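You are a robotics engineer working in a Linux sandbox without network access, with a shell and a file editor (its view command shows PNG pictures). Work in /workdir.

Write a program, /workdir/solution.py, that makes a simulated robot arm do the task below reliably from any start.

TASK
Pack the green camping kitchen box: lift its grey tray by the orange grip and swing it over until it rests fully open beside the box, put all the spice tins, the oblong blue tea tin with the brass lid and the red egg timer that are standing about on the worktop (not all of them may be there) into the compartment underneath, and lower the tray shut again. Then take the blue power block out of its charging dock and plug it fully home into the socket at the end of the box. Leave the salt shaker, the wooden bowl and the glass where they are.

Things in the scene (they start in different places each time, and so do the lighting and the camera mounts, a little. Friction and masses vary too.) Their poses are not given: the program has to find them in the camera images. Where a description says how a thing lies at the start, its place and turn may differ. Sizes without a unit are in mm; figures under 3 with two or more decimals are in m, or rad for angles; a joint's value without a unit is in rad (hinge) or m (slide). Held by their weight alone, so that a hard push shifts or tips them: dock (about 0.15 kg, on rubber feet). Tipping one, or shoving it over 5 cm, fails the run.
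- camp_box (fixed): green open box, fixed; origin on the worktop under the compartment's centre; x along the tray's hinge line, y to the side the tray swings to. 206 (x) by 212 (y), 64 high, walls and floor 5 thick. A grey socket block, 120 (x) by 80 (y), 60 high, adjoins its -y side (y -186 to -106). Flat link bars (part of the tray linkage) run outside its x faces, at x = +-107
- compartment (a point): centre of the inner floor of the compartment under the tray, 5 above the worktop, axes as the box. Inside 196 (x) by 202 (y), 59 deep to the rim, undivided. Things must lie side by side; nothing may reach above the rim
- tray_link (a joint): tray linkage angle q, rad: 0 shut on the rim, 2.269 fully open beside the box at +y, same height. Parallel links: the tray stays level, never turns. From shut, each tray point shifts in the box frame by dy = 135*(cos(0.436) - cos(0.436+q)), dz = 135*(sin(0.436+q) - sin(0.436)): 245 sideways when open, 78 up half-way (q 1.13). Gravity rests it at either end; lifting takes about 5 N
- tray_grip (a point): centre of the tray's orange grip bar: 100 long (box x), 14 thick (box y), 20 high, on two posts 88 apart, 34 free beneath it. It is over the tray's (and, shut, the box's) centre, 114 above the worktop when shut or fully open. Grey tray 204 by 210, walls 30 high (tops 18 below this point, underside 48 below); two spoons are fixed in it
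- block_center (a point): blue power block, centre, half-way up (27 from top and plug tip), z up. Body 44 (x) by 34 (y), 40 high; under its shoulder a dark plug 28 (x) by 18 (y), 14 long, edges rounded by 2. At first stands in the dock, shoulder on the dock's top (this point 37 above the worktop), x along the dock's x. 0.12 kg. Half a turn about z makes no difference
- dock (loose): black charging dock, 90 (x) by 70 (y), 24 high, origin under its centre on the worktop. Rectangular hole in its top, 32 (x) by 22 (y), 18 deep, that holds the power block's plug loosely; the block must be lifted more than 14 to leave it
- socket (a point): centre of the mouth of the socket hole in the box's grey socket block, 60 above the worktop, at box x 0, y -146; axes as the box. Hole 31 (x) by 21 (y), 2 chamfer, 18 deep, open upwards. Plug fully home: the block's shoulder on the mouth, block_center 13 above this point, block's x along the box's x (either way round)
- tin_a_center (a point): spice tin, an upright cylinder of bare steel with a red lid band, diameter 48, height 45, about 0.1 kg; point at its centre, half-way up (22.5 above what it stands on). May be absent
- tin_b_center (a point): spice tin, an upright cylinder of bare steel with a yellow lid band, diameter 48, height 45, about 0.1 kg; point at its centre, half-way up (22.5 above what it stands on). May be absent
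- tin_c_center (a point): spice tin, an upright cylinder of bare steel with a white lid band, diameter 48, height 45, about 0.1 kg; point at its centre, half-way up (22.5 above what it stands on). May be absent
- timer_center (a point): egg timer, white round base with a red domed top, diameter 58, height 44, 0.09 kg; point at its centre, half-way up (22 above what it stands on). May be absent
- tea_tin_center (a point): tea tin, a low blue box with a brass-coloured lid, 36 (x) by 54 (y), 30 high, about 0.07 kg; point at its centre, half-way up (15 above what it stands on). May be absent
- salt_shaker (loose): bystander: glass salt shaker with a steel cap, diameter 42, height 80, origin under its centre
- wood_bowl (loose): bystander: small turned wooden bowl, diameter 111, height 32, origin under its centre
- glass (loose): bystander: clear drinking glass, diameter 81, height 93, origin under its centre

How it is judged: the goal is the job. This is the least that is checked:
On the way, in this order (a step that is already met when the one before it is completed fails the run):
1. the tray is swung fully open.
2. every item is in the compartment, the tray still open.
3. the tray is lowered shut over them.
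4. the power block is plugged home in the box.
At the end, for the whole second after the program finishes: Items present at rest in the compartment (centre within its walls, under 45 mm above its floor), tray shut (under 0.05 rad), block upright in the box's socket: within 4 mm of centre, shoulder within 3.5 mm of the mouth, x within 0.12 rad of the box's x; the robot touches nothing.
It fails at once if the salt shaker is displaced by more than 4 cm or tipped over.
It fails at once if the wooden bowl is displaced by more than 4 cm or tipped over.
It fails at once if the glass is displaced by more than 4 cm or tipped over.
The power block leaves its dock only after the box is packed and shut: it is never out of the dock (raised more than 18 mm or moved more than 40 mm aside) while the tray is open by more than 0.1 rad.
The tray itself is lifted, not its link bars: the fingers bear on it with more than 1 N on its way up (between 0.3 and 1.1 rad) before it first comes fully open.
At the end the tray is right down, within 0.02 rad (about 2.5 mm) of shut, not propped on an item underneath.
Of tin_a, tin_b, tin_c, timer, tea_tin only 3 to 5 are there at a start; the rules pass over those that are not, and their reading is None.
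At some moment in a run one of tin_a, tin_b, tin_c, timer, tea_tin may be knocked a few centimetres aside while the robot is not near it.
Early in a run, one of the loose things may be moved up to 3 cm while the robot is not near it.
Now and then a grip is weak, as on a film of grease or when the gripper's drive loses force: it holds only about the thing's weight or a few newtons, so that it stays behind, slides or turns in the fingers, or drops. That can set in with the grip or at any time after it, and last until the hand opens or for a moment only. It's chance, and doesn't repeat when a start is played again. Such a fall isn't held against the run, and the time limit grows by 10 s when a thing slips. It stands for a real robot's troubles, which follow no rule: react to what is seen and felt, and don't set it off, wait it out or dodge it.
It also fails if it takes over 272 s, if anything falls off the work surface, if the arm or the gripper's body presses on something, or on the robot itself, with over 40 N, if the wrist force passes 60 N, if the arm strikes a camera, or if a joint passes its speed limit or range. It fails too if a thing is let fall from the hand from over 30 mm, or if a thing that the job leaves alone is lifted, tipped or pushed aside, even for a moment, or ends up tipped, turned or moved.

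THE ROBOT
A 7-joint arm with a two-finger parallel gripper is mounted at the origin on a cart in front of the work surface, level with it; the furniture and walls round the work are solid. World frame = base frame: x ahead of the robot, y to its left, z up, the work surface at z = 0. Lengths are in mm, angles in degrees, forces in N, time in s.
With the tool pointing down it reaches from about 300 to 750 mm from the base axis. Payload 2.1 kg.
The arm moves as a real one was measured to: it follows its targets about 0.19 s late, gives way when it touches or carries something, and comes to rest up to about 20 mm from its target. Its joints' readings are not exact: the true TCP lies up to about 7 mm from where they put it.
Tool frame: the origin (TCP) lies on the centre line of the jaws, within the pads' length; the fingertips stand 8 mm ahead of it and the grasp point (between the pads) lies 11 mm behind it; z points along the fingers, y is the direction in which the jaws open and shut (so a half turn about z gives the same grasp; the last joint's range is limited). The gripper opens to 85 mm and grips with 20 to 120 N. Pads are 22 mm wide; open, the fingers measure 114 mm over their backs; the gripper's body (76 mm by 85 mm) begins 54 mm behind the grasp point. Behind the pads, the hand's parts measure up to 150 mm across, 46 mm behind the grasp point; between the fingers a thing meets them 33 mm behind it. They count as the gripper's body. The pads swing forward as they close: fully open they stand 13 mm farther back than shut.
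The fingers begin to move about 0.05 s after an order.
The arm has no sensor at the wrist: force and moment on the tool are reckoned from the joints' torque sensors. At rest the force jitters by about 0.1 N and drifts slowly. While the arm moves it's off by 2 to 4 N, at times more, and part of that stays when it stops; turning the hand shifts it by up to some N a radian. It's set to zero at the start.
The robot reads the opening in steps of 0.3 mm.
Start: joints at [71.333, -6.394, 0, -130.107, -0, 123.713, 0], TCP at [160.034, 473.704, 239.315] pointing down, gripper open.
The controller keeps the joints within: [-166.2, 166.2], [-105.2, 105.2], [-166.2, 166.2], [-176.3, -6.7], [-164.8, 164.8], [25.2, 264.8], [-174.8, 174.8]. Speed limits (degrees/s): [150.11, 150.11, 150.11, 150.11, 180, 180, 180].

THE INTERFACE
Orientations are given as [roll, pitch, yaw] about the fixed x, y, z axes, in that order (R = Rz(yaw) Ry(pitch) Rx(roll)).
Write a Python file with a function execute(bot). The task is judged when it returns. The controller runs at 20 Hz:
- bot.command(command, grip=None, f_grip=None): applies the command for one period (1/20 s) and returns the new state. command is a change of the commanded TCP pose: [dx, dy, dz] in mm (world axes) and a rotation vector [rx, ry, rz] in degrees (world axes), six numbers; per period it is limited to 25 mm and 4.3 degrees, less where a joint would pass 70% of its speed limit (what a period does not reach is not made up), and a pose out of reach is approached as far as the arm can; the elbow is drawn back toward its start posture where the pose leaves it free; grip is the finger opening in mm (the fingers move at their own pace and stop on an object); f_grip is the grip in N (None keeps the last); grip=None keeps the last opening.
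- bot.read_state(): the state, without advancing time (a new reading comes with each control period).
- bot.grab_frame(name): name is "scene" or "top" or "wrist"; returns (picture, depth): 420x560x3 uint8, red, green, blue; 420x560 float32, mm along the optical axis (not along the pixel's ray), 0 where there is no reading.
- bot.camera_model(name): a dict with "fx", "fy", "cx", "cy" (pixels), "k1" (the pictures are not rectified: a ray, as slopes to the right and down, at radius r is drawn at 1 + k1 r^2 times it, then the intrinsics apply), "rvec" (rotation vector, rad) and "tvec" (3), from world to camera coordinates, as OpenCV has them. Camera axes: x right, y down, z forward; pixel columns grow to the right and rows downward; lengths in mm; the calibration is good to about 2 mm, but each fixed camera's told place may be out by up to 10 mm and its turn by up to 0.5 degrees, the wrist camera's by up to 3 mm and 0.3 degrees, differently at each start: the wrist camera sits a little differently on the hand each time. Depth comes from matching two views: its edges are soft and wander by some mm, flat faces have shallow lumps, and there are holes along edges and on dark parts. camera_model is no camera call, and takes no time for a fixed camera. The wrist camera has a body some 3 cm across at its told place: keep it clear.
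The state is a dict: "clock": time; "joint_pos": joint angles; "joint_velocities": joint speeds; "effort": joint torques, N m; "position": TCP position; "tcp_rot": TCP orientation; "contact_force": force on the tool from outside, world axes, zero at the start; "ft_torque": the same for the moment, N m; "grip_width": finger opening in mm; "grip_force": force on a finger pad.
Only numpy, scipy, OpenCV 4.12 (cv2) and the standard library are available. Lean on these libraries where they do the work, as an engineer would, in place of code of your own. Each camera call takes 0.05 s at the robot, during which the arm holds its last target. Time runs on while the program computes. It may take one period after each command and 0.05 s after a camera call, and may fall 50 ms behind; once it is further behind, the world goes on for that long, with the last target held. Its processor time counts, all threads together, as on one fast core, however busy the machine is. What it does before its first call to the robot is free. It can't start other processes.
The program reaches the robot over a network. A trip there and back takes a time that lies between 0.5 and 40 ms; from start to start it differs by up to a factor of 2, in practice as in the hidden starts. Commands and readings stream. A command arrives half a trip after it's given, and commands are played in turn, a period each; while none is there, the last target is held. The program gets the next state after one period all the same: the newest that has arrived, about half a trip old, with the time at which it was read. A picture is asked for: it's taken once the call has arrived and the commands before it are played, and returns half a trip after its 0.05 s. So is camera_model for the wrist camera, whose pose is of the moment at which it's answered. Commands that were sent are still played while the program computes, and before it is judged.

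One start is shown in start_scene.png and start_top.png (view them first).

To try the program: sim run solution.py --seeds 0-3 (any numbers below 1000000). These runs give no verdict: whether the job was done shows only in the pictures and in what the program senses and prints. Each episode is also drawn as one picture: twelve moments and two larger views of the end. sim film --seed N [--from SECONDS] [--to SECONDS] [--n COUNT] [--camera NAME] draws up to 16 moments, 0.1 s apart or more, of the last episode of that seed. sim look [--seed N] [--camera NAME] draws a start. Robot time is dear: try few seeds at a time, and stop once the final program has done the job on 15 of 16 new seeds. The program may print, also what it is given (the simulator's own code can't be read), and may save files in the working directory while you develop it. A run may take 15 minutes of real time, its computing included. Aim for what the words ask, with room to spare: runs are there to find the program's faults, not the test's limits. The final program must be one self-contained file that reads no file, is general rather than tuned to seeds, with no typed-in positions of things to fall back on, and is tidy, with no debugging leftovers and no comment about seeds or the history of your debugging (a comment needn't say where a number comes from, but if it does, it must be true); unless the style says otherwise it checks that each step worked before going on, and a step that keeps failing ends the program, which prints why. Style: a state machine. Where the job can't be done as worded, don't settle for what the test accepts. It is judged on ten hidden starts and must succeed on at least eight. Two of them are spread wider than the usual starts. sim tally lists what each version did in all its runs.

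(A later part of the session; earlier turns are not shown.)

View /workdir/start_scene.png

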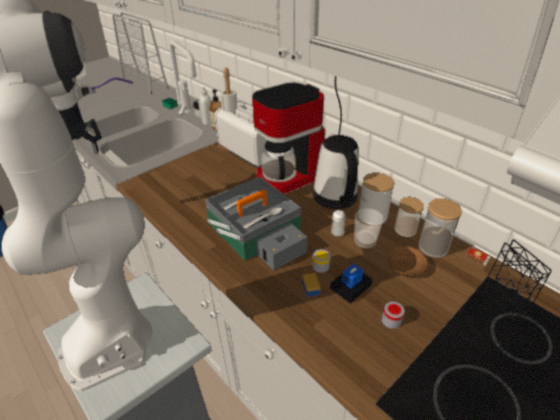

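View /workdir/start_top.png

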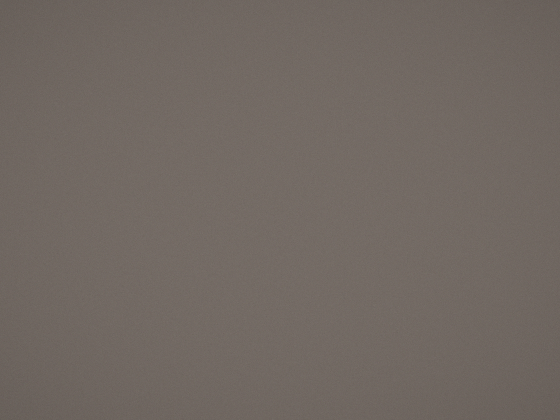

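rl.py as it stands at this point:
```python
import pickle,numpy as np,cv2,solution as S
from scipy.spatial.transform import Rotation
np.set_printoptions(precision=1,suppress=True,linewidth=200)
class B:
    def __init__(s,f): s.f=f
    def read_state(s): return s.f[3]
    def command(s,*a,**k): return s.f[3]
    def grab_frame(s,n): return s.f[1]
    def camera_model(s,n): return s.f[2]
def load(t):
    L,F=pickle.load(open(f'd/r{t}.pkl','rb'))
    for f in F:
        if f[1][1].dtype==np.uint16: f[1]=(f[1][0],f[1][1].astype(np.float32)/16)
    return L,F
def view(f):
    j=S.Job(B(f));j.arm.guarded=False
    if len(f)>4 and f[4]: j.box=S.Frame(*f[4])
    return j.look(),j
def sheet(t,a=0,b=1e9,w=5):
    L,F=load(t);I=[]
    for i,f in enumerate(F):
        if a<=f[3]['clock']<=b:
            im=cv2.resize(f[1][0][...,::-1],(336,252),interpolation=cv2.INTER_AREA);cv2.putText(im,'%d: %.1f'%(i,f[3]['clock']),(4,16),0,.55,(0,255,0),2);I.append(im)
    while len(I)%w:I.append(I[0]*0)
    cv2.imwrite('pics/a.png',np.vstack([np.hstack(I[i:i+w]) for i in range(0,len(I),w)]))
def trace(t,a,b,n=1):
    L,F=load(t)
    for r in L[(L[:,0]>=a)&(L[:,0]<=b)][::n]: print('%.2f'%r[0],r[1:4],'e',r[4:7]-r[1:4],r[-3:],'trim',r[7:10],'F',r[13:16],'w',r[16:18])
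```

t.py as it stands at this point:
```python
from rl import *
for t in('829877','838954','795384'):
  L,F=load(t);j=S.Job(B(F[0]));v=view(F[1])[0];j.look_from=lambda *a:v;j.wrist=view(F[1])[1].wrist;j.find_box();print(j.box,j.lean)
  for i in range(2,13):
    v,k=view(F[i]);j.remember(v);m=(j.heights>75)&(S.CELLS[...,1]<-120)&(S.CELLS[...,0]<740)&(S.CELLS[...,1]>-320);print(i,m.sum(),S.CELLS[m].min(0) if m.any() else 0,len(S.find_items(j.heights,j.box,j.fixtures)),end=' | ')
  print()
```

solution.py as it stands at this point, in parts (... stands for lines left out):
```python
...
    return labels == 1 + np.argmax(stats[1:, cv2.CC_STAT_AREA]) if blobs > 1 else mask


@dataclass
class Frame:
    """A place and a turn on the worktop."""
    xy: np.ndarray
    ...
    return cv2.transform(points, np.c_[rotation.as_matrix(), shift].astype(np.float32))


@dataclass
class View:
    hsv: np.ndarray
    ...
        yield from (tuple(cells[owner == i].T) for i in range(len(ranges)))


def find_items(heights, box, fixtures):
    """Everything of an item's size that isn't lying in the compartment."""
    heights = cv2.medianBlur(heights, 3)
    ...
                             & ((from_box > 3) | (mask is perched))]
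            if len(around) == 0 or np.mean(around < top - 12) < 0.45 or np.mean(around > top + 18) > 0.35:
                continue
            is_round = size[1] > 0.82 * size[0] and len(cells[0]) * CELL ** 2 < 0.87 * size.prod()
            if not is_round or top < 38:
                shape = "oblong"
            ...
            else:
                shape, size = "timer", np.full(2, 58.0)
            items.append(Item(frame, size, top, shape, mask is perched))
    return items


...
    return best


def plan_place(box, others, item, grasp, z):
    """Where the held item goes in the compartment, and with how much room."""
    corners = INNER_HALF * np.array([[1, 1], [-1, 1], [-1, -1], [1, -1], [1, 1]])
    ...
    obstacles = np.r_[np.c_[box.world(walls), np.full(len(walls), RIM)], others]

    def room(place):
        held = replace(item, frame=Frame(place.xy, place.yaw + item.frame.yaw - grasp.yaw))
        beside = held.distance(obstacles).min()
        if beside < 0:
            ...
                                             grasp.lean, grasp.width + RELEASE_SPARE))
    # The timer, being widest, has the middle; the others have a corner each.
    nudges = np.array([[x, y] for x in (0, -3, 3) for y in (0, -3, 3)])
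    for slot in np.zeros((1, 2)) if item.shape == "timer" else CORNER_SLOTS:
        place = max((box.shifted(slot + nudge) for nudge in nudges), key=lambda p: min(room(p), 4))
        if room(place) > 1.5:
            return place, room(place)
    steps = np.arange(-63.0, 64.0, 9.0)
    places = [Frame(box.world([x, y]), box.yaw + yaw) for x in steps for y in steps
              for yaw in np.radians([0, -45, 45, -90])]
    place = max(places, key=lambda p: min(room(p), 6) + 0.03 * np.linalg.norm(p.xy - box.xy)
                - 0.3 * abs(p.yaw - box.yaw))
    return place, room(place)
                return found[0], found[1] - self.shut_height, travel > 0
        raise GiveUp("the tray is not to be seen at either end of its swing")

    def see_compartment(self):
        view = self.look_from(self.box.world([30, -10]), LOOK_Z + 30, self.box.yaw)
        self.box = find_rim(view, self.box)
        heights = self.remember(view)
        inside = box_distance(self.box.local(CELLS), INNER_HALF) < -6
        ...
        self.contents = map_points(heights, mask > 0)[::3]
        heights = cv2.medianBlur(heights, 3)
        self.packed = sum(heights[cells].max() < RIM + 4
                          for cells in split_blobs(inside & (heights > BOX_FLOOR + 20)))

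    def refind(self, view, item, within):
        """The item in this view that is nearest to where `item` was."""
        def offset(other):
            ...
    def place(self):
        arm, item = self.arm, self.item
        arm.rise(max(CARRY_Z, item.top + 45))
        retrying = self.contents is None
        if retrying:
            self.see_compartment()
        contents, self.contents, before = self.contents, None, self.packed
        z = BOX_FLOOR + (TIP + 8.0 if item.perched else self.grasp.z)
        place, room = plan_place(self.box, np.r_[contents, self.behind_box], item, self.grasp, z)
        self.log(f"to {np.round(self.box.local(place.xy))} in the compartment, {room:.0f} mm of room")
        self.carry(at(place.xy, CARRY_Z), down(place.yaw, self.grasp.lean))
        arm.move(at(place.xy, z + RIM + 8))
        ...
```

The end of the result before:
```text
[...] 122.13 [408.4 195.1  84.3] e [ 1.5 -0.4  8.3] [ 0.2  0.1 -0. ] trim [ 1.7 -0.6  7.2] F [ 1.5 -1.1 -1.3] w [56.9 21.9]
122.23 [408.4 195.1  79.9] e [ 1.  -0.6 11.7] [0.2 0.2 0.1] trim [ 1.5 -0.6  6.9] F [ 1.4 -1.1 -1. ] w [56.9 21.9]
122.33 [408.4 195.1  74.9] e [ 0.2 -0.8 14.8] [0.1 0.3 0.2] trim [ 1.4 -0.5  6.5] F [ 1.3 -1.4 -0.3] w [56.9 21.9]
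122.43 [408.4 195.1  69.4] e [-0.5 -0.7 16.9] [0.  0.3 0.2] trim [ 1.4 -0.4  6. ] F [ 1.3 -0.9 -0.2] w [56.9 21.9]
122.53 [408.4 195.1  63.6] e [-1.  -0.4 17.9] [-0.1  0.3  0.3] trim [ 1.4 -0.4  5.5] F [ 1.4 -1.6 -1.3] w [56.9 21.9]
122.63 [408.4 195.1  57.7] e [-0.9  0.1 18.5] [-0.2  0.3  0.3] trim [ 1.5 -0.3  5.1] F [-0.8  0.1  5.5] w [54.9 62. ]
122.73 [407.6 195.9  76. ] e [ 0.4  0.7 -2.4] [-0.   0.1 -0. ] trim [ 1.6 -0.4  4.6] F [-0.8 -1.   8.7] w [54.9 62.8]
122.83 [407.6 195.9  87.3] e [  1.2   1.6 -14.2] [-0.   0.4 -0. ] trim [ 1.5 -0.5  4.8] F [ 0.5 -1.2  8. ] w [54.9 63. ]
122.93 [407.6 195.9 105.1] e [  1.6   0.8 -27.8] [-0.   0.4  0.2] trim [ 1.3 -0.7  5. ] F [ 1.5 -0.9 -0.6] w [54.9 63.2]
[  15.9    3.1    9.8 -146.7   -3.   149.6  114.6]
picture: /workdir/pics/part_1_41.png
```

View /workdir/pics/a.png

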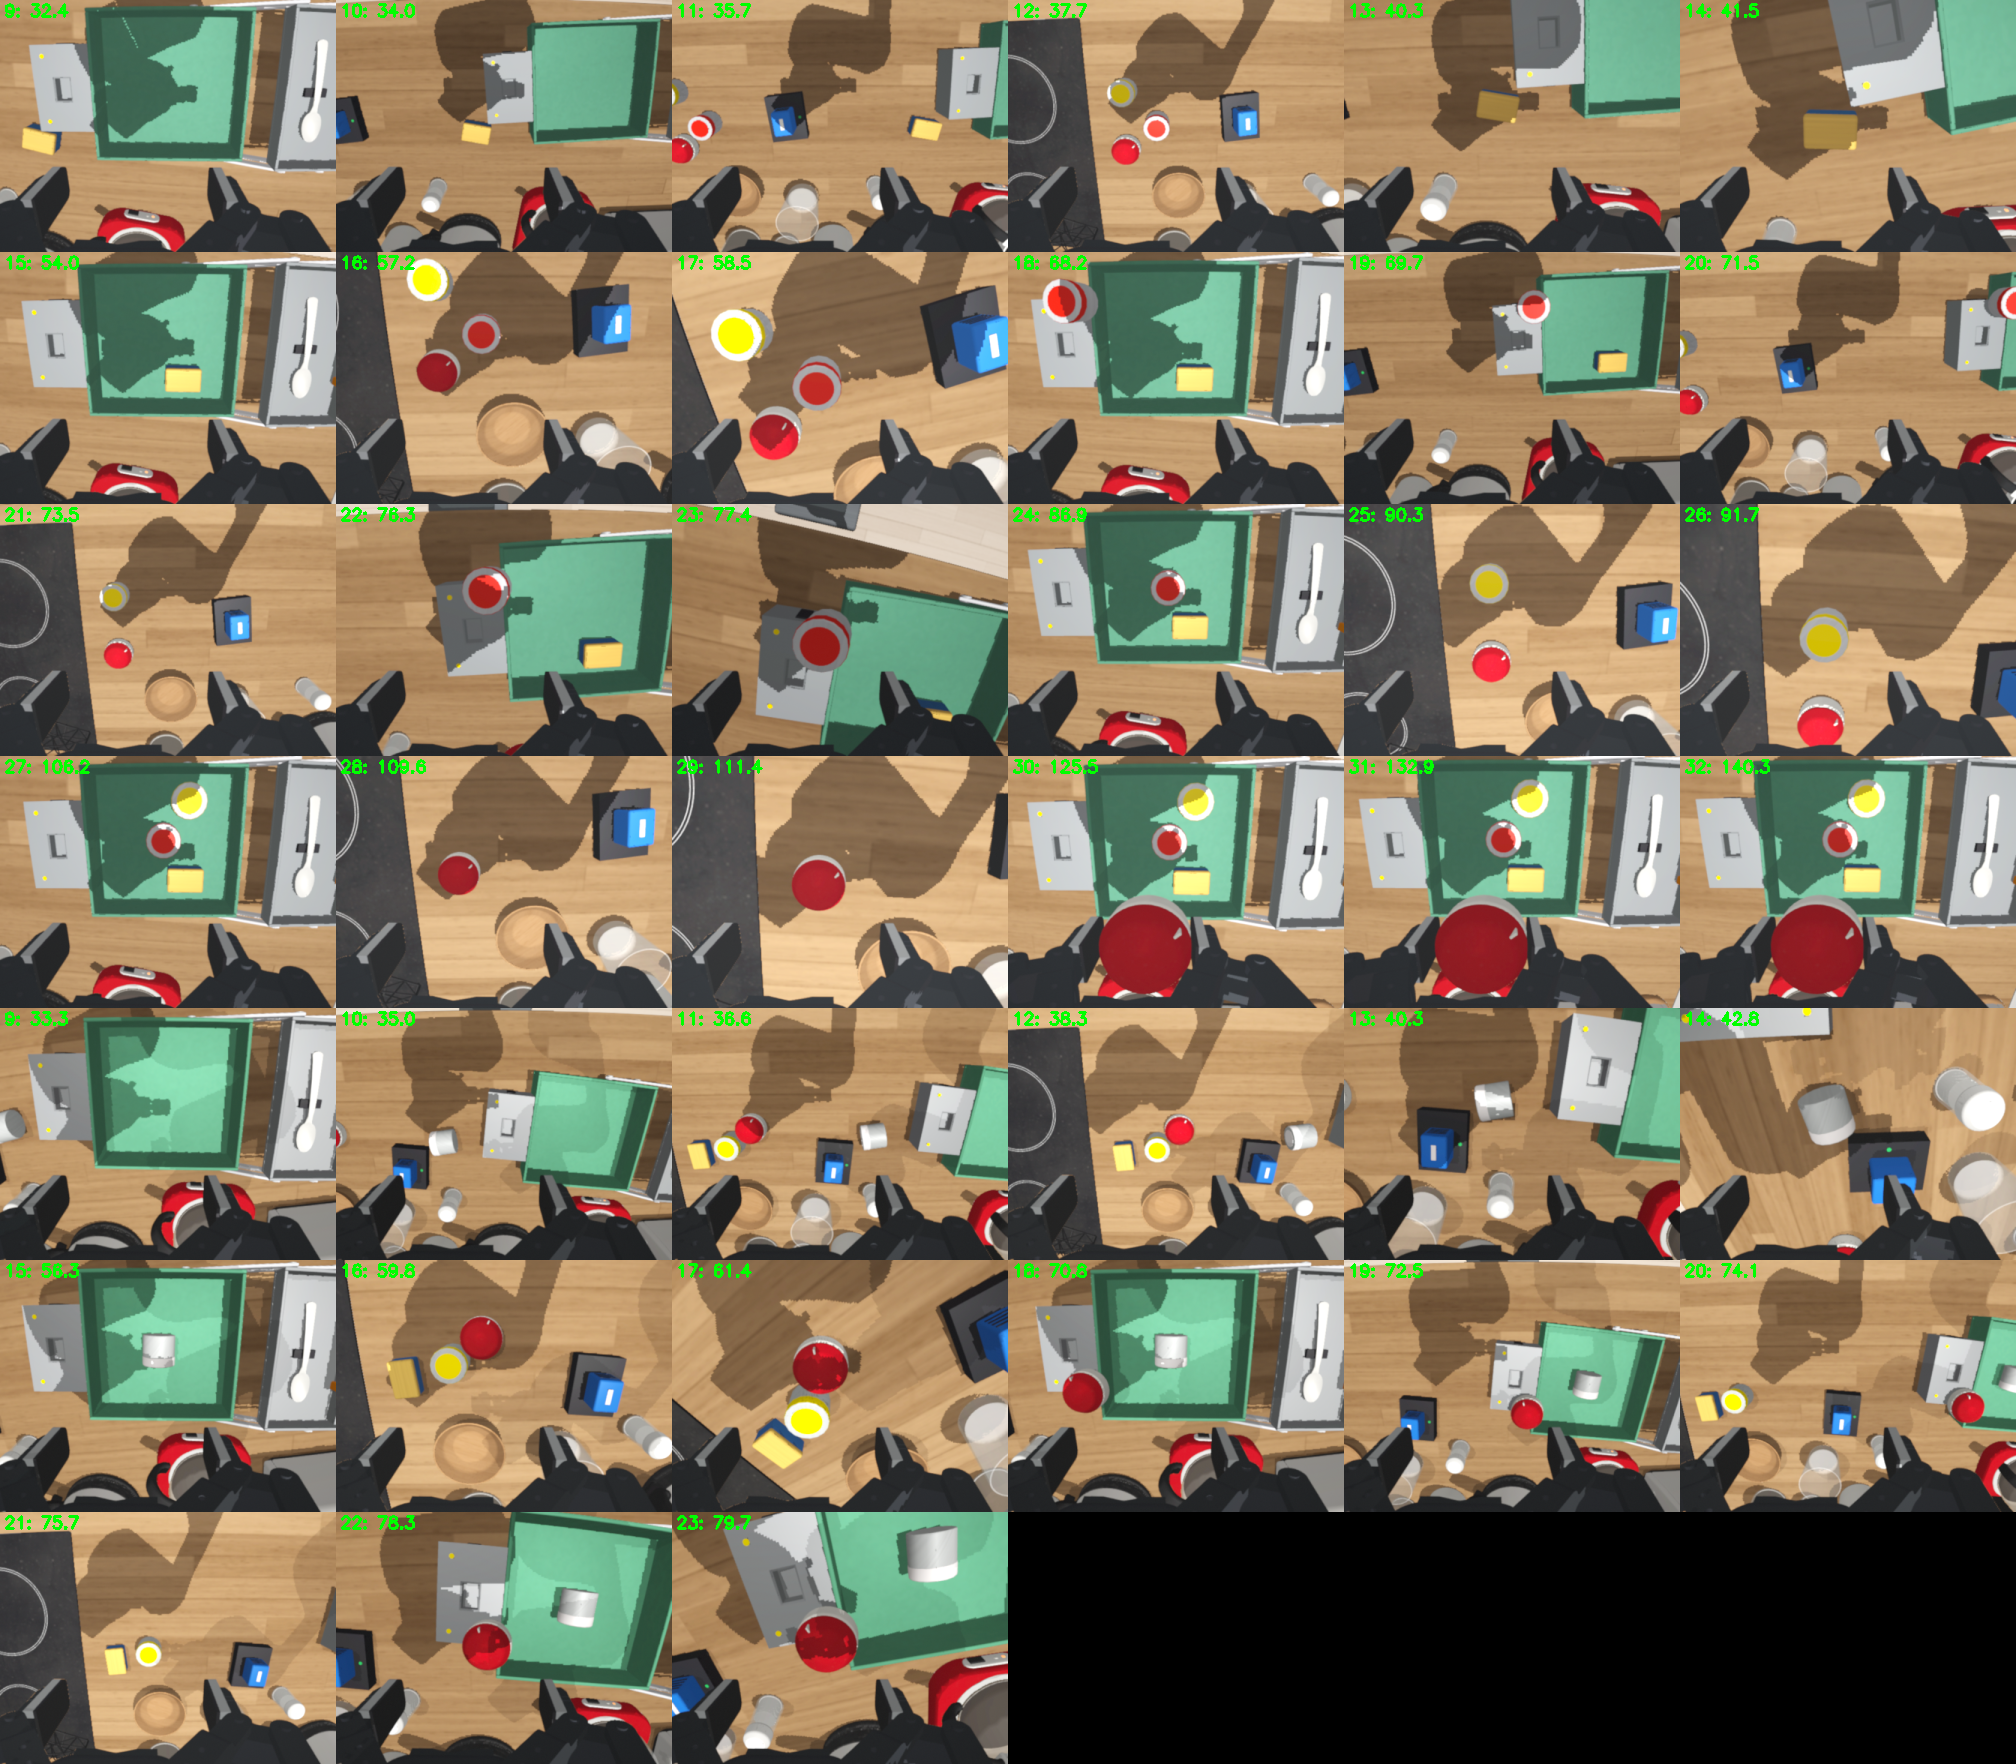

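```bash
cd /workdir; python3 - <<'E'
s=open('solution.py').read()
def R(a,b):
    global s
    assert s.count(a)==1,a
    s=s.replace(a,b)
def B(a,b,new):
    global s
    i=s.index(a);j=s.index(b,i);s=s[:i]+new+s[j:]
B("            is_round =","    return items","""            items.append(classify(frame, size, top, CELLS[cells], heights[cells], mask is perched))
""")
R("def find_items(",'''def classify(frame, size, top, xy, heights, perched):
    """The item with this footprint and these heights."""
    if top < 38 or size[1] < 0.78 * size[0]:
        return Item(frame, size, top, "oblong", perched)
    summit = xy[heights > top - 3]
    if len(summit) > 0.65 * len(xy):
        return Item(frame, np.full(2, 48.0), top, "tin", perched)
    ridge, (length, breadth) = bounding_rectangle(summit)
    if length > 34 and length > 1.4 * breadth:      # a tin on its side
        return Item(Frame(frame.xy, ridge.yaw + np.pi / 2), np.array([48.0, 45.0]), top, "oblong", perched)
    return Item(frame, np.full(2, 58.0), top, "timer", perched)


def find_items(''')
R("@dataclass\nclass Block:",'''def slide_in_hand(view, item, grasp):
    """How far along the pads the held item's centre is from theirs, going by its edge next to the camera."""
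    tool = view.in_tool[view.smooth]
    tool = tool[box_distance(tool, np.array([58, grasp.width / 2 - 6, 36])) < 0]
    if len(tool) < 300:
        return 0.0
    length = item.size[0] if abs(np.cos(item.frame.yaw - grasp.yaw)) > 0.7 else item.size[1]
    return float(np.clip(np.percentile(tool[:, 0], 1) + length / 2, -25, 25))


@dataclass
class Block:''')
B("def plan_place","    corners =",'''def plan_place(box, others, item, grasp, z, slide=None):
    """Where the hand takes the held item in the compartment, and with how much room.

    Given the distance that the item has slid along the pads, the roomiest place is chosen.
    """
''')
R("held = replace(item, frame=Frame(place.xy, place.yaw","held = replace(item, frame=Frame(place.world([slide or 0.0, 0.0]), place.yaw")
R("""    for slot in np.zeros((1, 2)) if item.shape == "timer" else CORNER_SLOTS:
""","""    slots = np.zeros((1, 2)) if item.shape == "timer" and grasp.width > 52 else CORNER_SLOTS
    for slot in slots if slide is None else []:
""")
R("    place = max(places, key=lambda p: min(room(p), 6) +","    ample = 6 if slide is None else 16\n    place = max(places, key=lambda p: min(room(p), ample) +")
R("""        retrying = self.contents is None
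        if retrying:
            self.see_compartment()
""","""        retrying = self.contents is None
        slide = slide_in_hand(self.see_compartment(), item, self.grasp) if retrying else None
""")
R("item, self.grasp, z)\n","item, self.grasp, z, slide)\n")
R("(heights > BOX_FLOOR + 20)))\n","(heights > BOX_FLOOR + 20)))\n        return view\n")
R("    def see_compartment(self):\n",'    def see_compartment(self):\n        """Note what lies in the compartment, and count it. Returns the view."""\n')
open('solution.py','w').write(s)
E
cat > t.py <<'E'
from rl import *
from solution import *
L,F=load('836509');v,j=view(F[30]);it=Item(Frame(np.zeros(2),0),np.full(2,58.),44,'timer',False);g=Grasp(13,0,0,55,80,0)
sl=slide_in_hand(v,it,g);print(sl)
j.arm.holding=True;j.arm.state['grip_width']=55;v=j.look();j.look_from=lambda *a:v;j.see_compartment();p,r=plan_place(j.box,j.contents,it,g,18,sl);print(j.box.local(p.xy),p.yaw,r)
for t in('836509','847172','785975','829877','838954','827801','841290'):
  L,F=load(t);out=[]
  for i,f in enumerate(F[3:29],3):
    if f[3]['position'][2]<215:
        v,j=view(f);its=find_items(height_map(v),j.box,np.zeros(MAP_SHAPE,bool));its=[x for x in its if np.linalg.norm(x.frame.xy-f[3]['position'][:2])<60 and j.box.local(x.frame.xy)[1]<-100]
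        out+=['%d:%s%s/%.0f'%(i,x.shape,x.size.round().astype(int) if x.shape=='oblong' else '',x.top) for x in its]
  print(t,*out)
E
python3 t.py; awk 'length>120' solution.py; python3 -m pyflakes solution.py 2>&1 | head -3; sed -n '1,/^# -* planning/p' solution.py
```

```text
6.506999969482422
[ 18. -54.] -1.5031097730513587 11.49507824160429
836509 7:oblong[55 38]/31 8:oblong[55 38]/31 13:oblong[54 38]/31 14:oblong[57 38]/31 16:tin/46 17:tin/46 22:oblong[61 47]/110 23:timer/110 25:tin/46 26:tin/46 28:timer/44
847172 7:tin/46 8:tin/46 13:oblong[48 45]/48 14:oblong[48 45]/48 16:timer/44 16:tin/46 17:timer/44 17:tin/46 22:timer/106 23:timer/106 25:tin/46 26:tin/46 28:oblong[54 36]/30
785975 7:tin/46 8:tin/46 13:oblong[48 45]/48 14:oblong[48 45]/48 16:timer/44 17:timer/44 22:timer/106 23:timer/106 25:oblong[53 37]/30 26:oblong[55 38]/30 28:tin/46
829877 7:tin/46 8:tin/46 10:oblong[56 38]/31 11:oblong[56 38]/31 12:tin/46 12:tin/46 13:tin/46 15:tin/46 16:tin/46 18:oblong[55 38]/31 19:oblong[56 39]/31
838954 7:tin/46 8:tin/46 10:tin/46 11:tin/46 13:timer/43 14:timer/44 16:oblong[56 38]/31 17:oblong[54 38]/31 19:tin/46 20:tin/46
827801 7:tin/45 8:tin/45 10:tin/45 11:tin/45 13:tin/45 14:tin/45 16:oblong[55 37]/30 17:oblong[56 37]/30 19:timer/43 20:timer/43
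841290 7:tin/46 8:tin/46 10:tin/46 11:tin/46 13:oblong[54 37]/31 14:oblong[57 39]/31 16:timer/44 17:timer/44 19:tin/46 20:tin/46
"""Pack the camping kitchen box and plug its power block in.

A state machine (class Job) on top of three layers:
  Arm         smooth moves, with an outer loop that trims away the arm's sag and friction
  View, maps  wrist pictures as point clouds and height maps, levelled on the worktop
  planners    grasps and set-down places that keep the hand clear of its surroundings
Lengths are in mm, angles in rad unless a name says otherwise, forces in N.
"""
from collections import Counter, deque
from dataclasses import dataclass, replace
from itertools import count, product

import cv2
import numpy as np
from scipy.optimize import least_squares
from scipy.spatial.transform import Rotation

cv2.setNumThreads(1)

# Robot
PERIOD = 0.05
OPEN = 85.0
RELEASE_SPARE = 10.0          # how much the fingers open to let go in a tight place
TIP = 5.0                     # fingertips ahead of the TCP at the openings used on items
WRIST_HEIGHT, WRIST_RADIUS = 370.0, 70.0    # room the wrist needs over the TCP, with margin
REACH = (280.0, 780.0)
LINKS = [(0, 333, 0), (0, 0, -90), (0, 316, 90), (82.5, 0, 90),    # modified DH: a, d, alpha in degrees
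         (-82.5, 384, -90), (0, 0, 90), (88, 272.4, 90)]
# How far the joints (rows) trail their targets, fitted to recorded moves: rad per direction
# of motion of each joint (columns), and seconds of lag beyond that common to all.
FRICTION = np.diag([2.5, 14, 2.5, 12, 13, 18, 19]) * 1e-3
FRICTION[[1, 3, 3, 5], [3, 1, 5, 3]] = np.array([7, 9.5, -4.5, -6]) * 1e-3
EXTRA_LAG = np.diag([-10, 35, -30, 20, 60, -25, -10]) * 1e-3
EXTRA_LAG[[1, 3, 5], [3, 1, 3]] = np.array([17, 48, -25]) * 1e-3
JOINT_SPEED = 1.4             # rad/s; moves slow down to stay under it
FORCE_LIMIT = 35.0
# The hand as boxes in the tool frame, each running on towards the wrist: middle and half size
# in x, the same in y, how much the half size in y grows with the opening, start behind the fingertips
HAND = np.array([[0, 11, 0, 15, 0.5, 0],        # pads
                 [0, 14, 0, 23, 0.5, 32],       # finger backs
                 [0, 20, 0, 33, 0.5, 47],       # finger links
                 [0, 43, 0, 64, 0.1, 70],       # body
                 [-60, 40, 0, 40, 0, 118],      # camera
                 [18, 68, 18, 68, 0, 168]])     # flange
LEAN = 0.2                    # keeps the wrist off the appliances behind the box
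SLANTS = (0.45, -0.45)        # leans that get at an item beside something tall

# Box, in its own frame
BOX_HALF = np.array([103.0, 106.0])
INNER_HALF = np.array([98.0, 101.0])
TRAY_HALF = np.array([102.0, 105.0])
BOX_FLOOR, RIM, TRAY_TOP, GRIP_TOP = 5.0, 64.0, 96.0, 124.0
LINK, LINK_ANGLE, LINK_OPEN = 135.0, 0.436, 2.269
SOCKET = np.array([0.0, -146.0, 60.0])
SOCKET_BLOCK_HALF = np.array([60.0, 40.0])
CORNER_SLOTS = np.array([[60.0, 37.0], [-60.0, 37.0], [60.0, -37.0], [-60.0, -37.0]])

FEWEST_ITEMS = 3

# Power block: half sizes of its body, and the length of the plug under it
BODY_HALF = np.array([22.0, 17.0, 20.0])
PLUG = 14.0

# Working heights of the TCP
CARRY_Z, LOOK_Z, TRAY_LOOK_Z, SURVEY_Z = 128.0, 210.0, 270.0, 330.0

# Places in easy reach from which one is chosen when a thing has to be put down on the way
SPOTS = [radius * np.array([np.cos(a), np.sin(a)]) for radius in (440, 490, 540, 590)
         for a in np.radians(np.arange(-49, 0, 7)) if 360 < radius * np.cos(a) < 540]

# Cameras and height maps
SCENE_ERROR = 10.0            # margin for the scene camera's calibration
CELL = 2.0
MAP_ORIGIN = np.array([200.0, -660.0])
MAP_SHAPE = (330, 660)

UP = np.array([0.0, 0.0, 1.0])


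class GiveUp(Exception):
    """The job can't be finished; the message says why."""


class Slipped(Exception):
    """The fingers have closed on nothing while they should hold something."""


class Blocked(Exception):
    """The hand has met an unexpected force, or can't get to its target."""


# ---------------------------------------------------------------- geometry

def wrap(angle, period=2 * np.pi):
    return (angle + period / 2) % period - period / 2


def bearing(xy):
    return np.arctan2(xy[1], xy[0])


def turn(yaw):
    return Rotation.from_rotvec(UP * yaw)


def down(yaw, lean=0.0):
    """Tool pointing down; a positive lean takes the wrist back to the camera's side."""
    return Rotation.from_euler("ZXY", [yaw, np.pi, lean])


def at(xy, z):
    return np.array([xy[0], xy[1], z], float)


def box_distance(points, half):
    """Signed distance from a box (or rectangle) centred on the origin."""
    d = np.abs(points) - half
    return np.linalg.norm(np.maximum(d, 0), axis=-1) + np.minimum(d.max(axis=-1), 0)


def disk(radius):
    size = 2 * int(round(radius / CELL)) + 1
    return cv2.getStructuringElement(cv2.MORPH_ELLIPSE, (size, size))


def largest_blob(mask):
    blobs, labels, stats, _ = cv2.connectedComponentsWithStats(mask.astype(np.uint8))
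    return labels == 1 + np.argmax(stats[1:, cv2.CC_STAT_AREA]) if blobs > 1 else mask


@dataclass
class Frame:
    """A place and a turn on the worktop."""
    xy: np.ndarray
    yaw: float

    def axes(self):
        c, s = np.cos(self.yaw), np.sin(self.yaw)
        return np.array([[c, -s], [s, c]])

    def local(self, xy):
        return (np.asarray(xy)[..., :2] - self.xy) @ self.axes()

    def world(self, xy):
        return np.asarray(xy)[..., :2] @ self.axes().T + self.xy

    def shifted(self, xy):
        return Frame(self.world(xy), self.yaw)


def bounding_rectangle(xy):
    """Frame (x along the longer side) and side lengths of the tightest rectangle."""
    centre, (a, b), degrees = cv2.minAreaRect(np.ascontiguousarray(xy, np.float32))
    yaw = np.radians(degrees) + (0 if a >= b else np.pi / 2)
    return Frame(np.array(centre), wrap(yaw, np.pi)), np.array([max(a, b), min(a, b)])


def fit_outline(xy, half, guess):
    """The frame that lays a rectangle's outline on the points, and the share of them on it."""
    xy = xy[::1 + len(xy) // 1200]
    fit = least_squares(lambda v: box_distance(Frame(v[:2], v[2]).local(xy), half),
                        [*guess.xy, guess.yaw], loss="cauchy", f_scale=2.5,
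                        x_scale=[1, 1, 0.01], max_nfev=30)
    return Frame(fit.x[:2], fit.x[2]), np.mean(np.abs(fit.fun) < 4)


def tray_shift(q):
    """Sideways and upward shift of the tray at linkage angle q."""
    return LINK * np.array([np.cos(LINK_ANGLE) - np.cos(LINK_ANGLE + q),
                            np.sin(LINK_ANGLE + q) - np.sin(LINK_ANGLE)])


TRAY_TRAVEL = tray_shift(LINK_OPEN)[0]


# ---------------------------------------------------------------- arm

def difference(a, b):
    """Shift and turn that take pose b to pose a."""
    return np.r_[a[0] - b[0], (a[1] * b[1].inv()).as_rotvec()]


def blend(a, b, share):
    """The pose that lies `share` of the way from a to b."""
    change = share * difference(b, a)
    return a[0] + change[:3], Rotation.from_rotvec(change[3:]) * a[1]


def jacobian(joints):
    """TCP shift and turn per unit turn of each joint."""
    origin, axes, origins, hinges = np.zeros(3), np.eye(3), [], []
    for (a, d, alpha), q in zip(LINKS, joints):
        ca, sa, c, s = np.cos(np.radians(alpha)), np.sin(np.radians(alpha)), np.cos(q), np.sin(q)
        origin = origin + axes @ [a, -sa * d, ca * d]
        axes = axes @ np.array([[c, -s, 0], [s * ca, c * ca, -sa], [s * sa, c * sa, ca]])
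        origins.append(origin)
        hinges.append(axes[:, 2])
    return np.r_[np.cross(hinges, origin - np.array(origins)).T, np.transpose(hinges)]


class Arm:
    """Cartesian moves in levelled coordinates, in which the worktop is truly at z = 0."""
    FREE = np.full(6, 0.08)                         # trim gains per period: x, y, z, turns
    YIELDING = np.zeros(6)

    def __init__(self, bot):
        self.bot = bot
        self.state = bot.read_state()
        self.tilt, self.floor = Rotation.identity(), 0.0    # error of the joints' readings
        self.goal = self.sent = self.expected = self.reading()
        self.pipeline = deque([self.goal] * 3)
        self.trim = np.zeros(6)
        self.directions = np.zeros(7)                       # each joint's last way of turning
        self.joint_speed = 0.0                              # of the fastest joint, as planned
        self.opening, self.squeeze = OPEN, 40.0
        self.holding = False
        self.guarded = True

    def reading(self):
        return (np.array(self.state["position"], float),
                Rotation.from_euler("xyz", self.state["tcp_rot"], degrees=True))

    def levelled(self, pose):
        return pose[0] - UP * self.floor, self.tilt * pose[1]

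    @property
    def pose(self):
        return self.levelled(self.reading())

    @property
    def target(self):
        return self.levelled(self.goal)

    @property
    def force(self):
        return np.array(self.state["contact_force"], float)

    @property
    def width(self):
        return self.state["grip_width"]

    def error(self, pose):
        return difference(pose, self.reading())

    def step(self, p, r, gains):
        """One control period towards (p, r)."""
        previous = self.goal
        self.goal = (p + UP * self.floor, self.tilt.inv() * r)
        self.pipeline.append(self.goal)
        was = self.expected
        self.expected = blend(was, self.pipeline.popleft(), 0.4)
        # Lead the joints by what friction and lag will take from them.
        motion = jacobian(np.radians(self.state["joint_pos"]))
        inverse = np.linalg.pinv(motion)
        turning = inverse @ difference(self.goal, previous)
        self.joint_speed = np.abs(turning).max() / PERIOD
        elbow = (np.eye(7) - inverse @ motion) @ np.radians(self.state["joint_velocities"]) * PERIOD
        self.directions = np.clip(self.directions + (turning + elbow) / 0.001, -1, 1)
        lead = self.trim + motion @ (0.9 * FRICTION @ self.directions + EXTRA_LAG @ turning / PERIOD)
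        wanted_p = self.goal[0] + lead[:3]
        wanted_r = Rotation.from_rotvec(lead[3:]) * self.goal[1]
        shift = wanted_p - self.sent[0]
        spin = (wanted_r * self.sent[1].inv()).as_rotvec(degrees=True)
        shift *= 24.0 / max(24.0, np.linalg.norm(shift))
        spin *= 4.2 / max(4.2, np.linalg.norm(spin))
        self.sent = (self.sent[0] + shift, Rotation.from_rotvec(spin, degrees=True) * self.sent[1])
        load = np.linalg.norm(self.force)
        self.state = self.bot.command(np.r_[shift, spin], grip=self.opening, f_grip=self.squeeze)

        bound = np.array([1, 1, 1, 0.005, 0.005, 0.005])
        speed = np.linalg.norm(self.expected[0] - was[0]) / PERIOD
        self.trim += gains / (1 + (speed / 50) ** 2) * np.clip(self.error(self.expected), -6 * bound, 6 * bound)
        self.trim = np.clip(self.trim, -40 * bound, 40 * bound)
        if self.holding and self.width < 7:
            self.holding = False
            raise Slipped
        if self.guarded and min(load, np.linalg.norm(self.force)) > FORCE_LIMIT:
            raise Blocked

    def wait(self, seconds, gains=YIELDING):
        for _ in range(round(seconds / PERIOD)):
            self.step(*self.target, gains)

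    def follow(self, path, seconds, gains=FREE, until=None):
        """Run path(0..1) with a smooth start and stop. True if `until` cut it short."""
        phase, pace = 0.0, 1.0
        while phase < 1:
            phase = min(1.0, phase + pace * PERIOD / max(seconds, 2 * PERIOD))
            self.step(*path(0.5 - 0.5 * np.cos(np.pi * phase)), gains)
            pace = np.clip(pace * JOINT_SPEED / max(self.joint_speed, 0.8 * JOINT_SPEED), 0.2, 1.0)
            if until and until():
                return True
        return False

    def move(self, p, r=None, speed=220.0, gains=FREE, until=None):
        p0, r0 = self.target
        r = r0 if r is None else r
        spin = (r * r0.inv()).as_rotvec()
        # Take the turn the way round that keeps the last joint away from its stops.
        yaw0, yaw1 = (wrap(x.as_euler("xyz")[2] - bearing(p0)) for x in (r0, r))
        if abs(yaw1 - yaw0) > np.pi:
            spin *= 1 - 2 * np.pi / np.linalg.norm(spin)
        distance = np.linalg.norm(p - p0)
        seconds = max(distance / speed, np.sqrt(distance / 250.0), np.linalg.norm(spin) / 0.85)
        return self.follow(lambda s: (p0 + s * (p - p0), Rotation.from_rotvec(s * spin) * r0),
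                           seconds, gains, until)

    def rise(self, z, speed=150.0, gains=FREE):
        p = self.target[0]
        if p[2] < z:
            self.move(at(p, z), speed=speed, gains=gains)

    def settle(self, tolerance, seconds=2.0):
        """Hold the target until the hand rests on it."""
        calm = 0
        for i in range(round(seconds / PERIOD)):
            before = self.reading()[0]
            self.step(*self.target, self.FREE)
            resting = np.linalg.norm(self.reading()[0] - before) < 0.25 * tolerance
            calm = calm + 1 if resting and not self.off_target(tolerance) else 0
            if calm >= 2:
                return
            if i == 12:
                self.catch_up()
        if self.off_target(12.0):
            raise Blocked

    def still(self):
        """Let the hand come to rest, near its target."""
        places = deque(maxlen=3)
        for i in range(20):
            self.step(*self.target, self.FREE * (i < 3))
            places.append(self.reading()[0])
            if i >= 5 and np.linalg.norm(np.ptp(places, axis=0)) < 0.6:
                break
        self.catch_up()

    def off_target(self, tolerance):
        error = self.error(self.goal)
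        return np.linalg.norm(error[:3]) > tolerance or np.linalg.norm(error[3:]) > 0.012 * tolerance

    def catch_up(self):
        """Order again what the controller has left out at a joint's limit of speed or range."""
        if self.off_target(15.0) and np.linalg.norm(self.force) < FORCE_LIMIT / 2:
            error = self.error(self.goal)
< truncated lines 355-372 >
...ueeze, narrowest, widest):
        """Close the fingers; True if they stop at a plausible width."""
        self.squeeze = squeeze
        self.fingers(0.0)
        self.holding = narrowest < self.width < widest
        return self.holding

    def release(self, opening):
        self.holding = False
        self.fingers(min(opening, OPEN))


# ---------------------------------------------------------------- cameras

class Camera:
    """Gives points in the frame of what the camera is fixed to, whose present pose is `mount`."""

    def __init__(self, bot, name, mount=(np.zeros(3), Rotation.identity())):
        self.bot, self.name = bot, name
        m = bot.camera_model(name)
        self.matrix = np.array([[m["fx"], 0, m["cx"]], [0, m["fy"], m["cy"]], [0, 0, 1]])
        self.distortion = np.array([m["k1"], 0, 0, 0])
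        pixels = np.dstack(np.meshgrid(np.arange(560.0), np.arange(420.0))).reshape(-1, 1, 2)
        slopes = cv2.undistortPoints(pixels, self.matrix, self.distortion)
        self.rays = np.dstack([slopes.reshape(420, 560, 2), np.ones((420, 560))]).astype(np.float32)
        to_world = Rotation.from_rotvec(np.array(m["rvec"], float)).inv()
        self.rotation = mount[1].inv() * to_world
        self.eye = mount[1].inv().apply(-to_world.apply(np.array(m["tvec"], float)) - mount[0])

    def capture(self):
        picture, depth = self.bot.grab_frame(self.name)
        depth = cv2.medianBlur(np.array(depth, np.float32), 5)
        points = transform(self.rays * depth[..., None], self.rotation, self.eye)
        slope = cv2.morphologyEx(depth, cv2.MORPH_GRADIENT, np.ones((3, 3))) * self.matrix[0, 0] / 2
        return View(cv2.cvtColor(picture, cv2.COLOR_RGB2HSV), depth, points, depth > 0, slope < 5 * depth)

    def sees_through(self, view, points):
        """Which of the points the view shows to lie in empty space."""
        local = self.rotation.inv().apply(points - self.eye)
        pixels = cv2.projectPoints(local, np.zeros(3), np.zeros(3), self.matrix, self.distortion)[0][:, 0]
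        framed = np.all((pixels >= 0) & (pixels < [560, 420]), axis=1) \
            & (np.linalg.norm(local[:, :2], axis=1) < local[:, 2])
        u, v = (pixels * framed[:, None]).astype(int).T
        return framed & view.valid[v, u] & (view.depth[v, u] > local[:, 2] + 10)


def transform(points, rotation, shift):
    return cv2.transform(points, np.c_[rotation.as_matrix(), shift].astype(np.float32))


@dataclass
class View:
    hsv: np.ndarray
    depth: np.ndarray
    points: np.ndarray
    valid: np.ndarray           # has a depth and isn't part of the hand
    smooth: np.ndarray          # not on a depth edge
    in_tool: np.ndarray = None  # the points in the tool frame
    tool: tuple = None          # the tool's pose when the picture was taken

    @property
    def z(self):
        return self.points[..., 2]

    def colour(self, low, high):
        return cv2.inRange(self.hsv, low, high) > 0

    def orange(self):
        return self.colour((6, 150, 40), (30, 255, 255))

    def blue(self):
        return self.colour((98, 115, 35), (125, 255, 255))

    def wood(self):
        return self.colour((5, 60, 20), (25, 215, 255))

    def between(self, low, high):
        return self.valid & self.smooth & (self.z > low) & (self.z < high)


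def fit_worktop(view):
    """Coefficients of z = a x + b y + c through the worktop, or None if too little is seen."""
    points = view.points[::4, ::4][(view.between(-20, 20) & view.wood())[::4, ::4]].astype(float)
    for band in (8, 4, 2, 2):
        if len(points) < 600:
            return None
        design = np.c_[points[:, :2], np.ones(len(points))]
        plane = np.linalg.lstsq(design, points[:, 2], rcond=None)[0]
        points = points[np.abs(design @ plane - points[:, 2]) < band]
    return plane if np.linalg.eigvalsh(np.cov(points[:, :2].T))[0] > 20 ** 2 else None


CELLS = np.dstack(np.meshgrid(*map(np.arange, MAP_SHAPE), indexing="ij")) * CELL + MAP_ORIGIN + CELL / 2
UNSEEN = -100.0


def height_map(view):
    """Highest point in each cell. Depth edges count only on tall things, whose rims are thin."""
    points = view.points[view.valid & (view.smooth | (view.z > 68)) & (view.z > -20)]
    index = np.floor((points[:, :2] - MAP_ORIGIN) / CELL).astype(int)
    inside = np.all((index >= 0) & (index < MAP_SHAPE), axis=1)
    heights = np.full(MAP_SHAPE, UNSEEN, np.float32)
    np.maximum.at(heights.reshape(-1), index[inside] @ [MAP_SHAPE[1], 1], points[inside, 2])
    return np.where(heights == UNSEEN, cv2.medianBlur(heights, 3), heights)


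def map_points(heights, mask):
    return np.c_[CELLS[mask], heights[mask]]


# ---------------------------------------------------------------- finding things

def find_tray(view, near, yaw_guess=None):
    """The frame (y either way round unless guessed) and floor height of the tray whose grip is at `near`."""
    raised = view.between(GRIP_TOP - 10, GRIP_TOP + 25) & (np.linalg.norm(view.points[..., :2] - near, axis=-1) < 90)
    bar = view.points[largest_blob(raised)]
    if len(bar) < 400:
        return None
    guess, _ = bounding_rectangle(bar[:, :2])
    if yaw_guess is not None:
        guess.yaw = yaw_guess
    walls = view.points[view.valid & (view.z > TRAY_TOP - 10) & (view.z < TRAY_TOP + 25)]
    walls = walls[np.abs(box_distance(guess.local(walls), TRAY_HALF)) < 20]
    if len(walls) < 300:
        return None
    tray, share = fit_outline(walls[:, :2], TRAY_HALF - 1.5, guess)
    inside = view.points[view.between(RIM - 5, GRIP_TOP)][::5]
    inside = inside[box_distance(tray.local(inside), TRAY_HALF) < -10]
    return (tray, float(np.median(inside[:, 2]))) if share > 0.5 else None


def socket_top(view, box):
    """Points on the top face of the socket block."""
    points = view.points[view.between(SOCKET[2] - 3, SOCKET[2] + 3)]
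    return points[box_distance(box.local(points) - SOCKET[:2], SOCKET_BLOCK_HALF) < 12]


def find_socket(view, box):
    """The socket's place, from the outline of its block and of its hole."""
    guess = box.shifted(SOCKET[:2])
    local = guess.local(view.points)
    top = view.valid & (np.abs(view.z - SOCKET[2]) < 5) & (box_distance(local, SOCKET_BLOCK_HALF) < 12)
    hole = view.between(SOCKET[2] - 22, SOCKET[2] - 5) & (box_distance(local, np.array([15.5, 10.5])) < 9)
    if top.sum() < 3000 or hole.sum() < 100:
        return None
    edges = local[top & ~cv2.erode(top.astype(np.uint8), np.ones((3, 3))).astype(bool)]
    edges = edges[(edges[:, 1] < 28) & (box_distance(edges, np.array([15.5, 10.5])) < 9)]

    def misfit(shift):
        return box_distance(edges - shift, np.array([16.0, 11.0]))
    shift = least_squares(misfit, np.median(local[hole], axis=0).astype(float), loss="cauchy").x
    return guess.shifted(shift)


def find_rim(view, box):
    rim = view.points[view.valid & (view.z > RIM - 12) & (view.z < RIM + 4)]
    local = box.local(rim)
    beside_socket = (local[:, 1] < -BOX_HALF[1]) & (np.abs(local[:, 0]) < SOCKET_BLOCK_HALF[0] + 8)
    rim = rim[(np.abs(box_distance(local, INNER_HALF + 2)) < 10) & ~beside_socket]
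    if len(rim) < 300:
        return box
    fit, share = fit_outline(rim[:, :2], INNER_HALF + 2, box)
    return Frame(fit.xy, box.yaw) if share > 0.5 else box


@dataclass
class Item:
    frame: Frame        # x along its longer side
    size: np.ndarray
    top: float
    shape: str          # "tin", "timer", or "oblong" for the tea tin and whatever lies on its side
    perched: bool       # rests on the box or on another item

    def distance(self, xy):
        """Signed distance from its footprint."""
        local = self.frame.local(xy)
        if self.shape == "oblong":
            return box_distance(local, self.size / 2)
        return np.linalg.norm(local, axis=-1) - self.size[0] / 2

    def tip_height(self):
        """Where the fingertips go to grasp it."""
        if self.perched:
            return self.top - 24
        return self.top - 26 if self.shape == "tin" else max(8.0, self.top - 36)


def split_blobs(mask):
    """Cell indices of each compact lump in the mask; lumps that touch are parted."""
    mask = cv2.morphologyEx(mask.astype(np.uint8), cv2.MORPH_OPEN, disk(10))
    thickness = cv2.distanceTransform(mask, cv2.DIST_L2, 5) * CELL
    blobs, labels = cv2.connectedComponents(mask)
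    rows, columns = np.nonzero(labels)
    for label in range(1, blobs):
        cells = np.c_[rows, columns][labels[rows, columns] == label]
        left, ranges = thickness[tuple(cells.T)], []
        while left.max() >= 12 or not ranges:
            peak = np.argmax(left)
            away = np.linalg.norm(cells - cells[peak], axis=1) * CELL
            ranges.append(away - left[peak])
            left = np.where(away < 38, 0, left)
        owner = np.argmin(ranges, axis=0)
        yield from (tuple(cells[owner == i].T) for i in range(len(ranges)))


def classify(frame, size, top, xy, heights, perched):
    """The item with this footprint and these heights."""
    if top < 38 or size[1] < 0.78 * size[0]:
        return Item(frame, size, top, "oblong", perched)
    summit = xy[heights > top - 3]
    if len(summit) > 0.65 * len(xy):
        return Item(frame, np.full(2, 48.0), top, "tin", perched)
    ridge, (length, breadth) = bounding_rectangle(summit)
    if length > 34 and length > 1.4 * breadth:      # a tin on its side
        return Item(Frame(frame.xy, ridge.yaw + np.pi / 2), np.array([48.0, 45.0]), top, "oblong", perched)
    return Item(frame, np.full(2, 58.0), top, "timer", perched)


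def find_items(heights, box, fixtures):
    """Everything of an item's size that isn't lying in the compartment."""
    heights = cv2.medianBlur(heights, 3)
    local = box.local(CELLS)
    from_box = np.minimum(box_distance(local, BOX_HALF + [8, 0]),
                          box_distance(local - SOCKET[:2], SOCKET_BLOCK_HALF))
    under_tray = (local[..., 1] > BOX_HALF[1] + 15) & (local[..., 1] < TRAY_TRAVEL + 115) \
        & (np.abs(local[..., 0]) < 120)
    standing = (heights > 27) & (heights < 61) & (from_box > 3) & ~under_tray & ~fixtures
    perched = (heights > RIM + 3) & (heights < 125) & (from_box < 10) & ~under_tray
    items = []
    for mask in (standing, perched):
        for cells in split_blobs(mask):
            frame, size = bounding_rectangle(CELLS[cells])
            size += CELL
            top = float(np.percentile(heights[cells], 90))
            if size[0] > 70 or size[0] < 32 or size[1] < 24 \
                    or not REACH[0] < np.linalg.norm(frame.xy) < REACH[1]:
                continue
            away = box_distance(frame.local(CELLS), size / 2)
            around = heights[(away > 4) & (away < 14) & (heights > UNSEEN)
                             & ((from_box > 3) | (mask is perched))]
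            if len(around) == 0 or np.mean(around < top - 12) < 0.45 or np.mean(around > top + 18) > 0.35:
                continue
            items.append(classify(frame, size, top, CELLS[cells], heights[cells], mask is perched))
    return items


def slide_in_hand(view, item, grasp):
    """How far along the pads the held item's centre is from theirs, going by its edge next to the camera."""
    tool = view.in_tool[view.smooth]
    tool = tool[box_distance(tool, np.array([58, grasp.width / 2 - 6, 36])) < 0]
    if len(tool) < 300:
        return 0.0
    length = item.size[0] if abs(np.cos(item.frame.yaw - grasp.yaw)) > 0.7 else item.size[1]
    return float(np.clip(np.percentile(tool[:, 0], 1) + length / 2, -25, 25))


@dataclass
class Block:
    """Pose of the power block's body."""
    centre: np.ndarray
    rotation: Rotation

    def axis(self, i):
        return self.rotation.as_matrix()[:, i]

    def tilt(self):
        return np.arccos(np.clip(self.axis(2)[2], -1, 1))

    def level_axes(self):
        """Indices of the two axes that lie flattest."""
        return np.argsort(np.abs(self.rotation.as_matrix()[2]))[:2]

    def as_item(self):
        long, short = sorted(self.level_axes(), key=lambda i: -BODY_HALF[i])
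        along = self.axis(long)
        top = self.centre[2] + BODY_HALF[3 - long - short]
        return Item(Frame(self.centre[:2], bearing(along)),
                    2 * BODY_HALF[[long, short]], top, "oblong", True)


def find_block(view):
    """The block's pose, from the face that it turns upwards and from where its plug shows."""
    blue = largest_blob(view.blue() & view.valid & (view.z > 0))
    points = view.points[blue & view.smooth].astype(float)
    if len(points) < 300:
        return None
    face = points[points[:, 2] > np.percentile(points[:, 2], 90) - 6]
    for _ in range(5):
        middle = face.mean(axis=0)
        normal = np.linalg.eigh(np.cov(face.T))[1][:, 0]
        normal *= np.sign(normal[2])
        face = points[np.abs((points - middle) @ normal) < 1.5]
    level = Rotation.align_vectors([normal], [UP])[0]
    flat = level.inv().apply(view.points[blue] - middle)
    frame, size = bounding_rectangle(flat[np.abs(flat[:, 2]) < 4, :2])
    rotation, middle = level * turn(frame.yaw), middle + level.apply(at(frame.xy, 0))

    near = view.points[view.valid & view.smooth & ~blue] - middle
    near = near[np.linalg.norm(near, axis=1) < 45]

    def plug_at(quarter, centre, half):
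        local = near @ (rotation * turn(quarter * np.pi / 2)).as_matrix()
        return np.sum(box_distance(local - centre, np.array(half)) < 0)
    sides = [plug_at(quarter, [-29, 0, -8], [4, 8, 4]) for quarter in range(4)]
    if plug_at(0, [0, 0, PLUG], [12, 7, 5]) > 60:
        rotation = rotation * Rotation.from_euler("x", np.pi)
    elif max(sides) > 50:
        quarter = int(np.argmax(sides))
        rotation = rotation * turn(quarter * np.pi / 2) * Rotation.from_euler("y", np.pi / 2)
        if size[1 - quarter % 2] > BODY_HALF[0] + BODY_HALF[1]:
            rotation = rotation * turn(np.pi / 2)
    depth = np.abs(rotation.inv().apply(normal)) @ BODY_HALF
    return Block(middle - normal * depth, rotation)


def block_in_hand(view, guess):
    """The held block's pose in the tool frame: between the pads it can only slide and pitch."""
    blue = view.blue() & (np.linalg.norm(view.in_tool - guess.centre, axis=-1) < 60)
    points = view.in_tool[blue & view.smooth].astype(float)
    if len(points) < 300:
        return None
    sideways = np.mean(np.percentile(points[:, 1], [1, 99]))
    points = points[::1 + len(points) // 800]

    def pose(v):
        return Block(np.array([v[0], sideways, v[1]]), Rotation.from_rotvec([0, v[2], 0]) * guess.rotation)

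    def misfit(v):
        block = pose(v)
        return box_distance(block.rotation.inv().apply(points - block.centre), BODY_HALF)
    fits = [least_squares(misfit, [guess.centre[0], guess.centre[2], pitch], loss="soft_l1",
                          x_scale=[1, 1, 0.03], max_nfev=20) for pitch in (0.0, -0.4, 0.4)]
    return pose(min(fits, key=lambda fit: fit.cost).x)


# ---------------------------------------------------------------- planning
```

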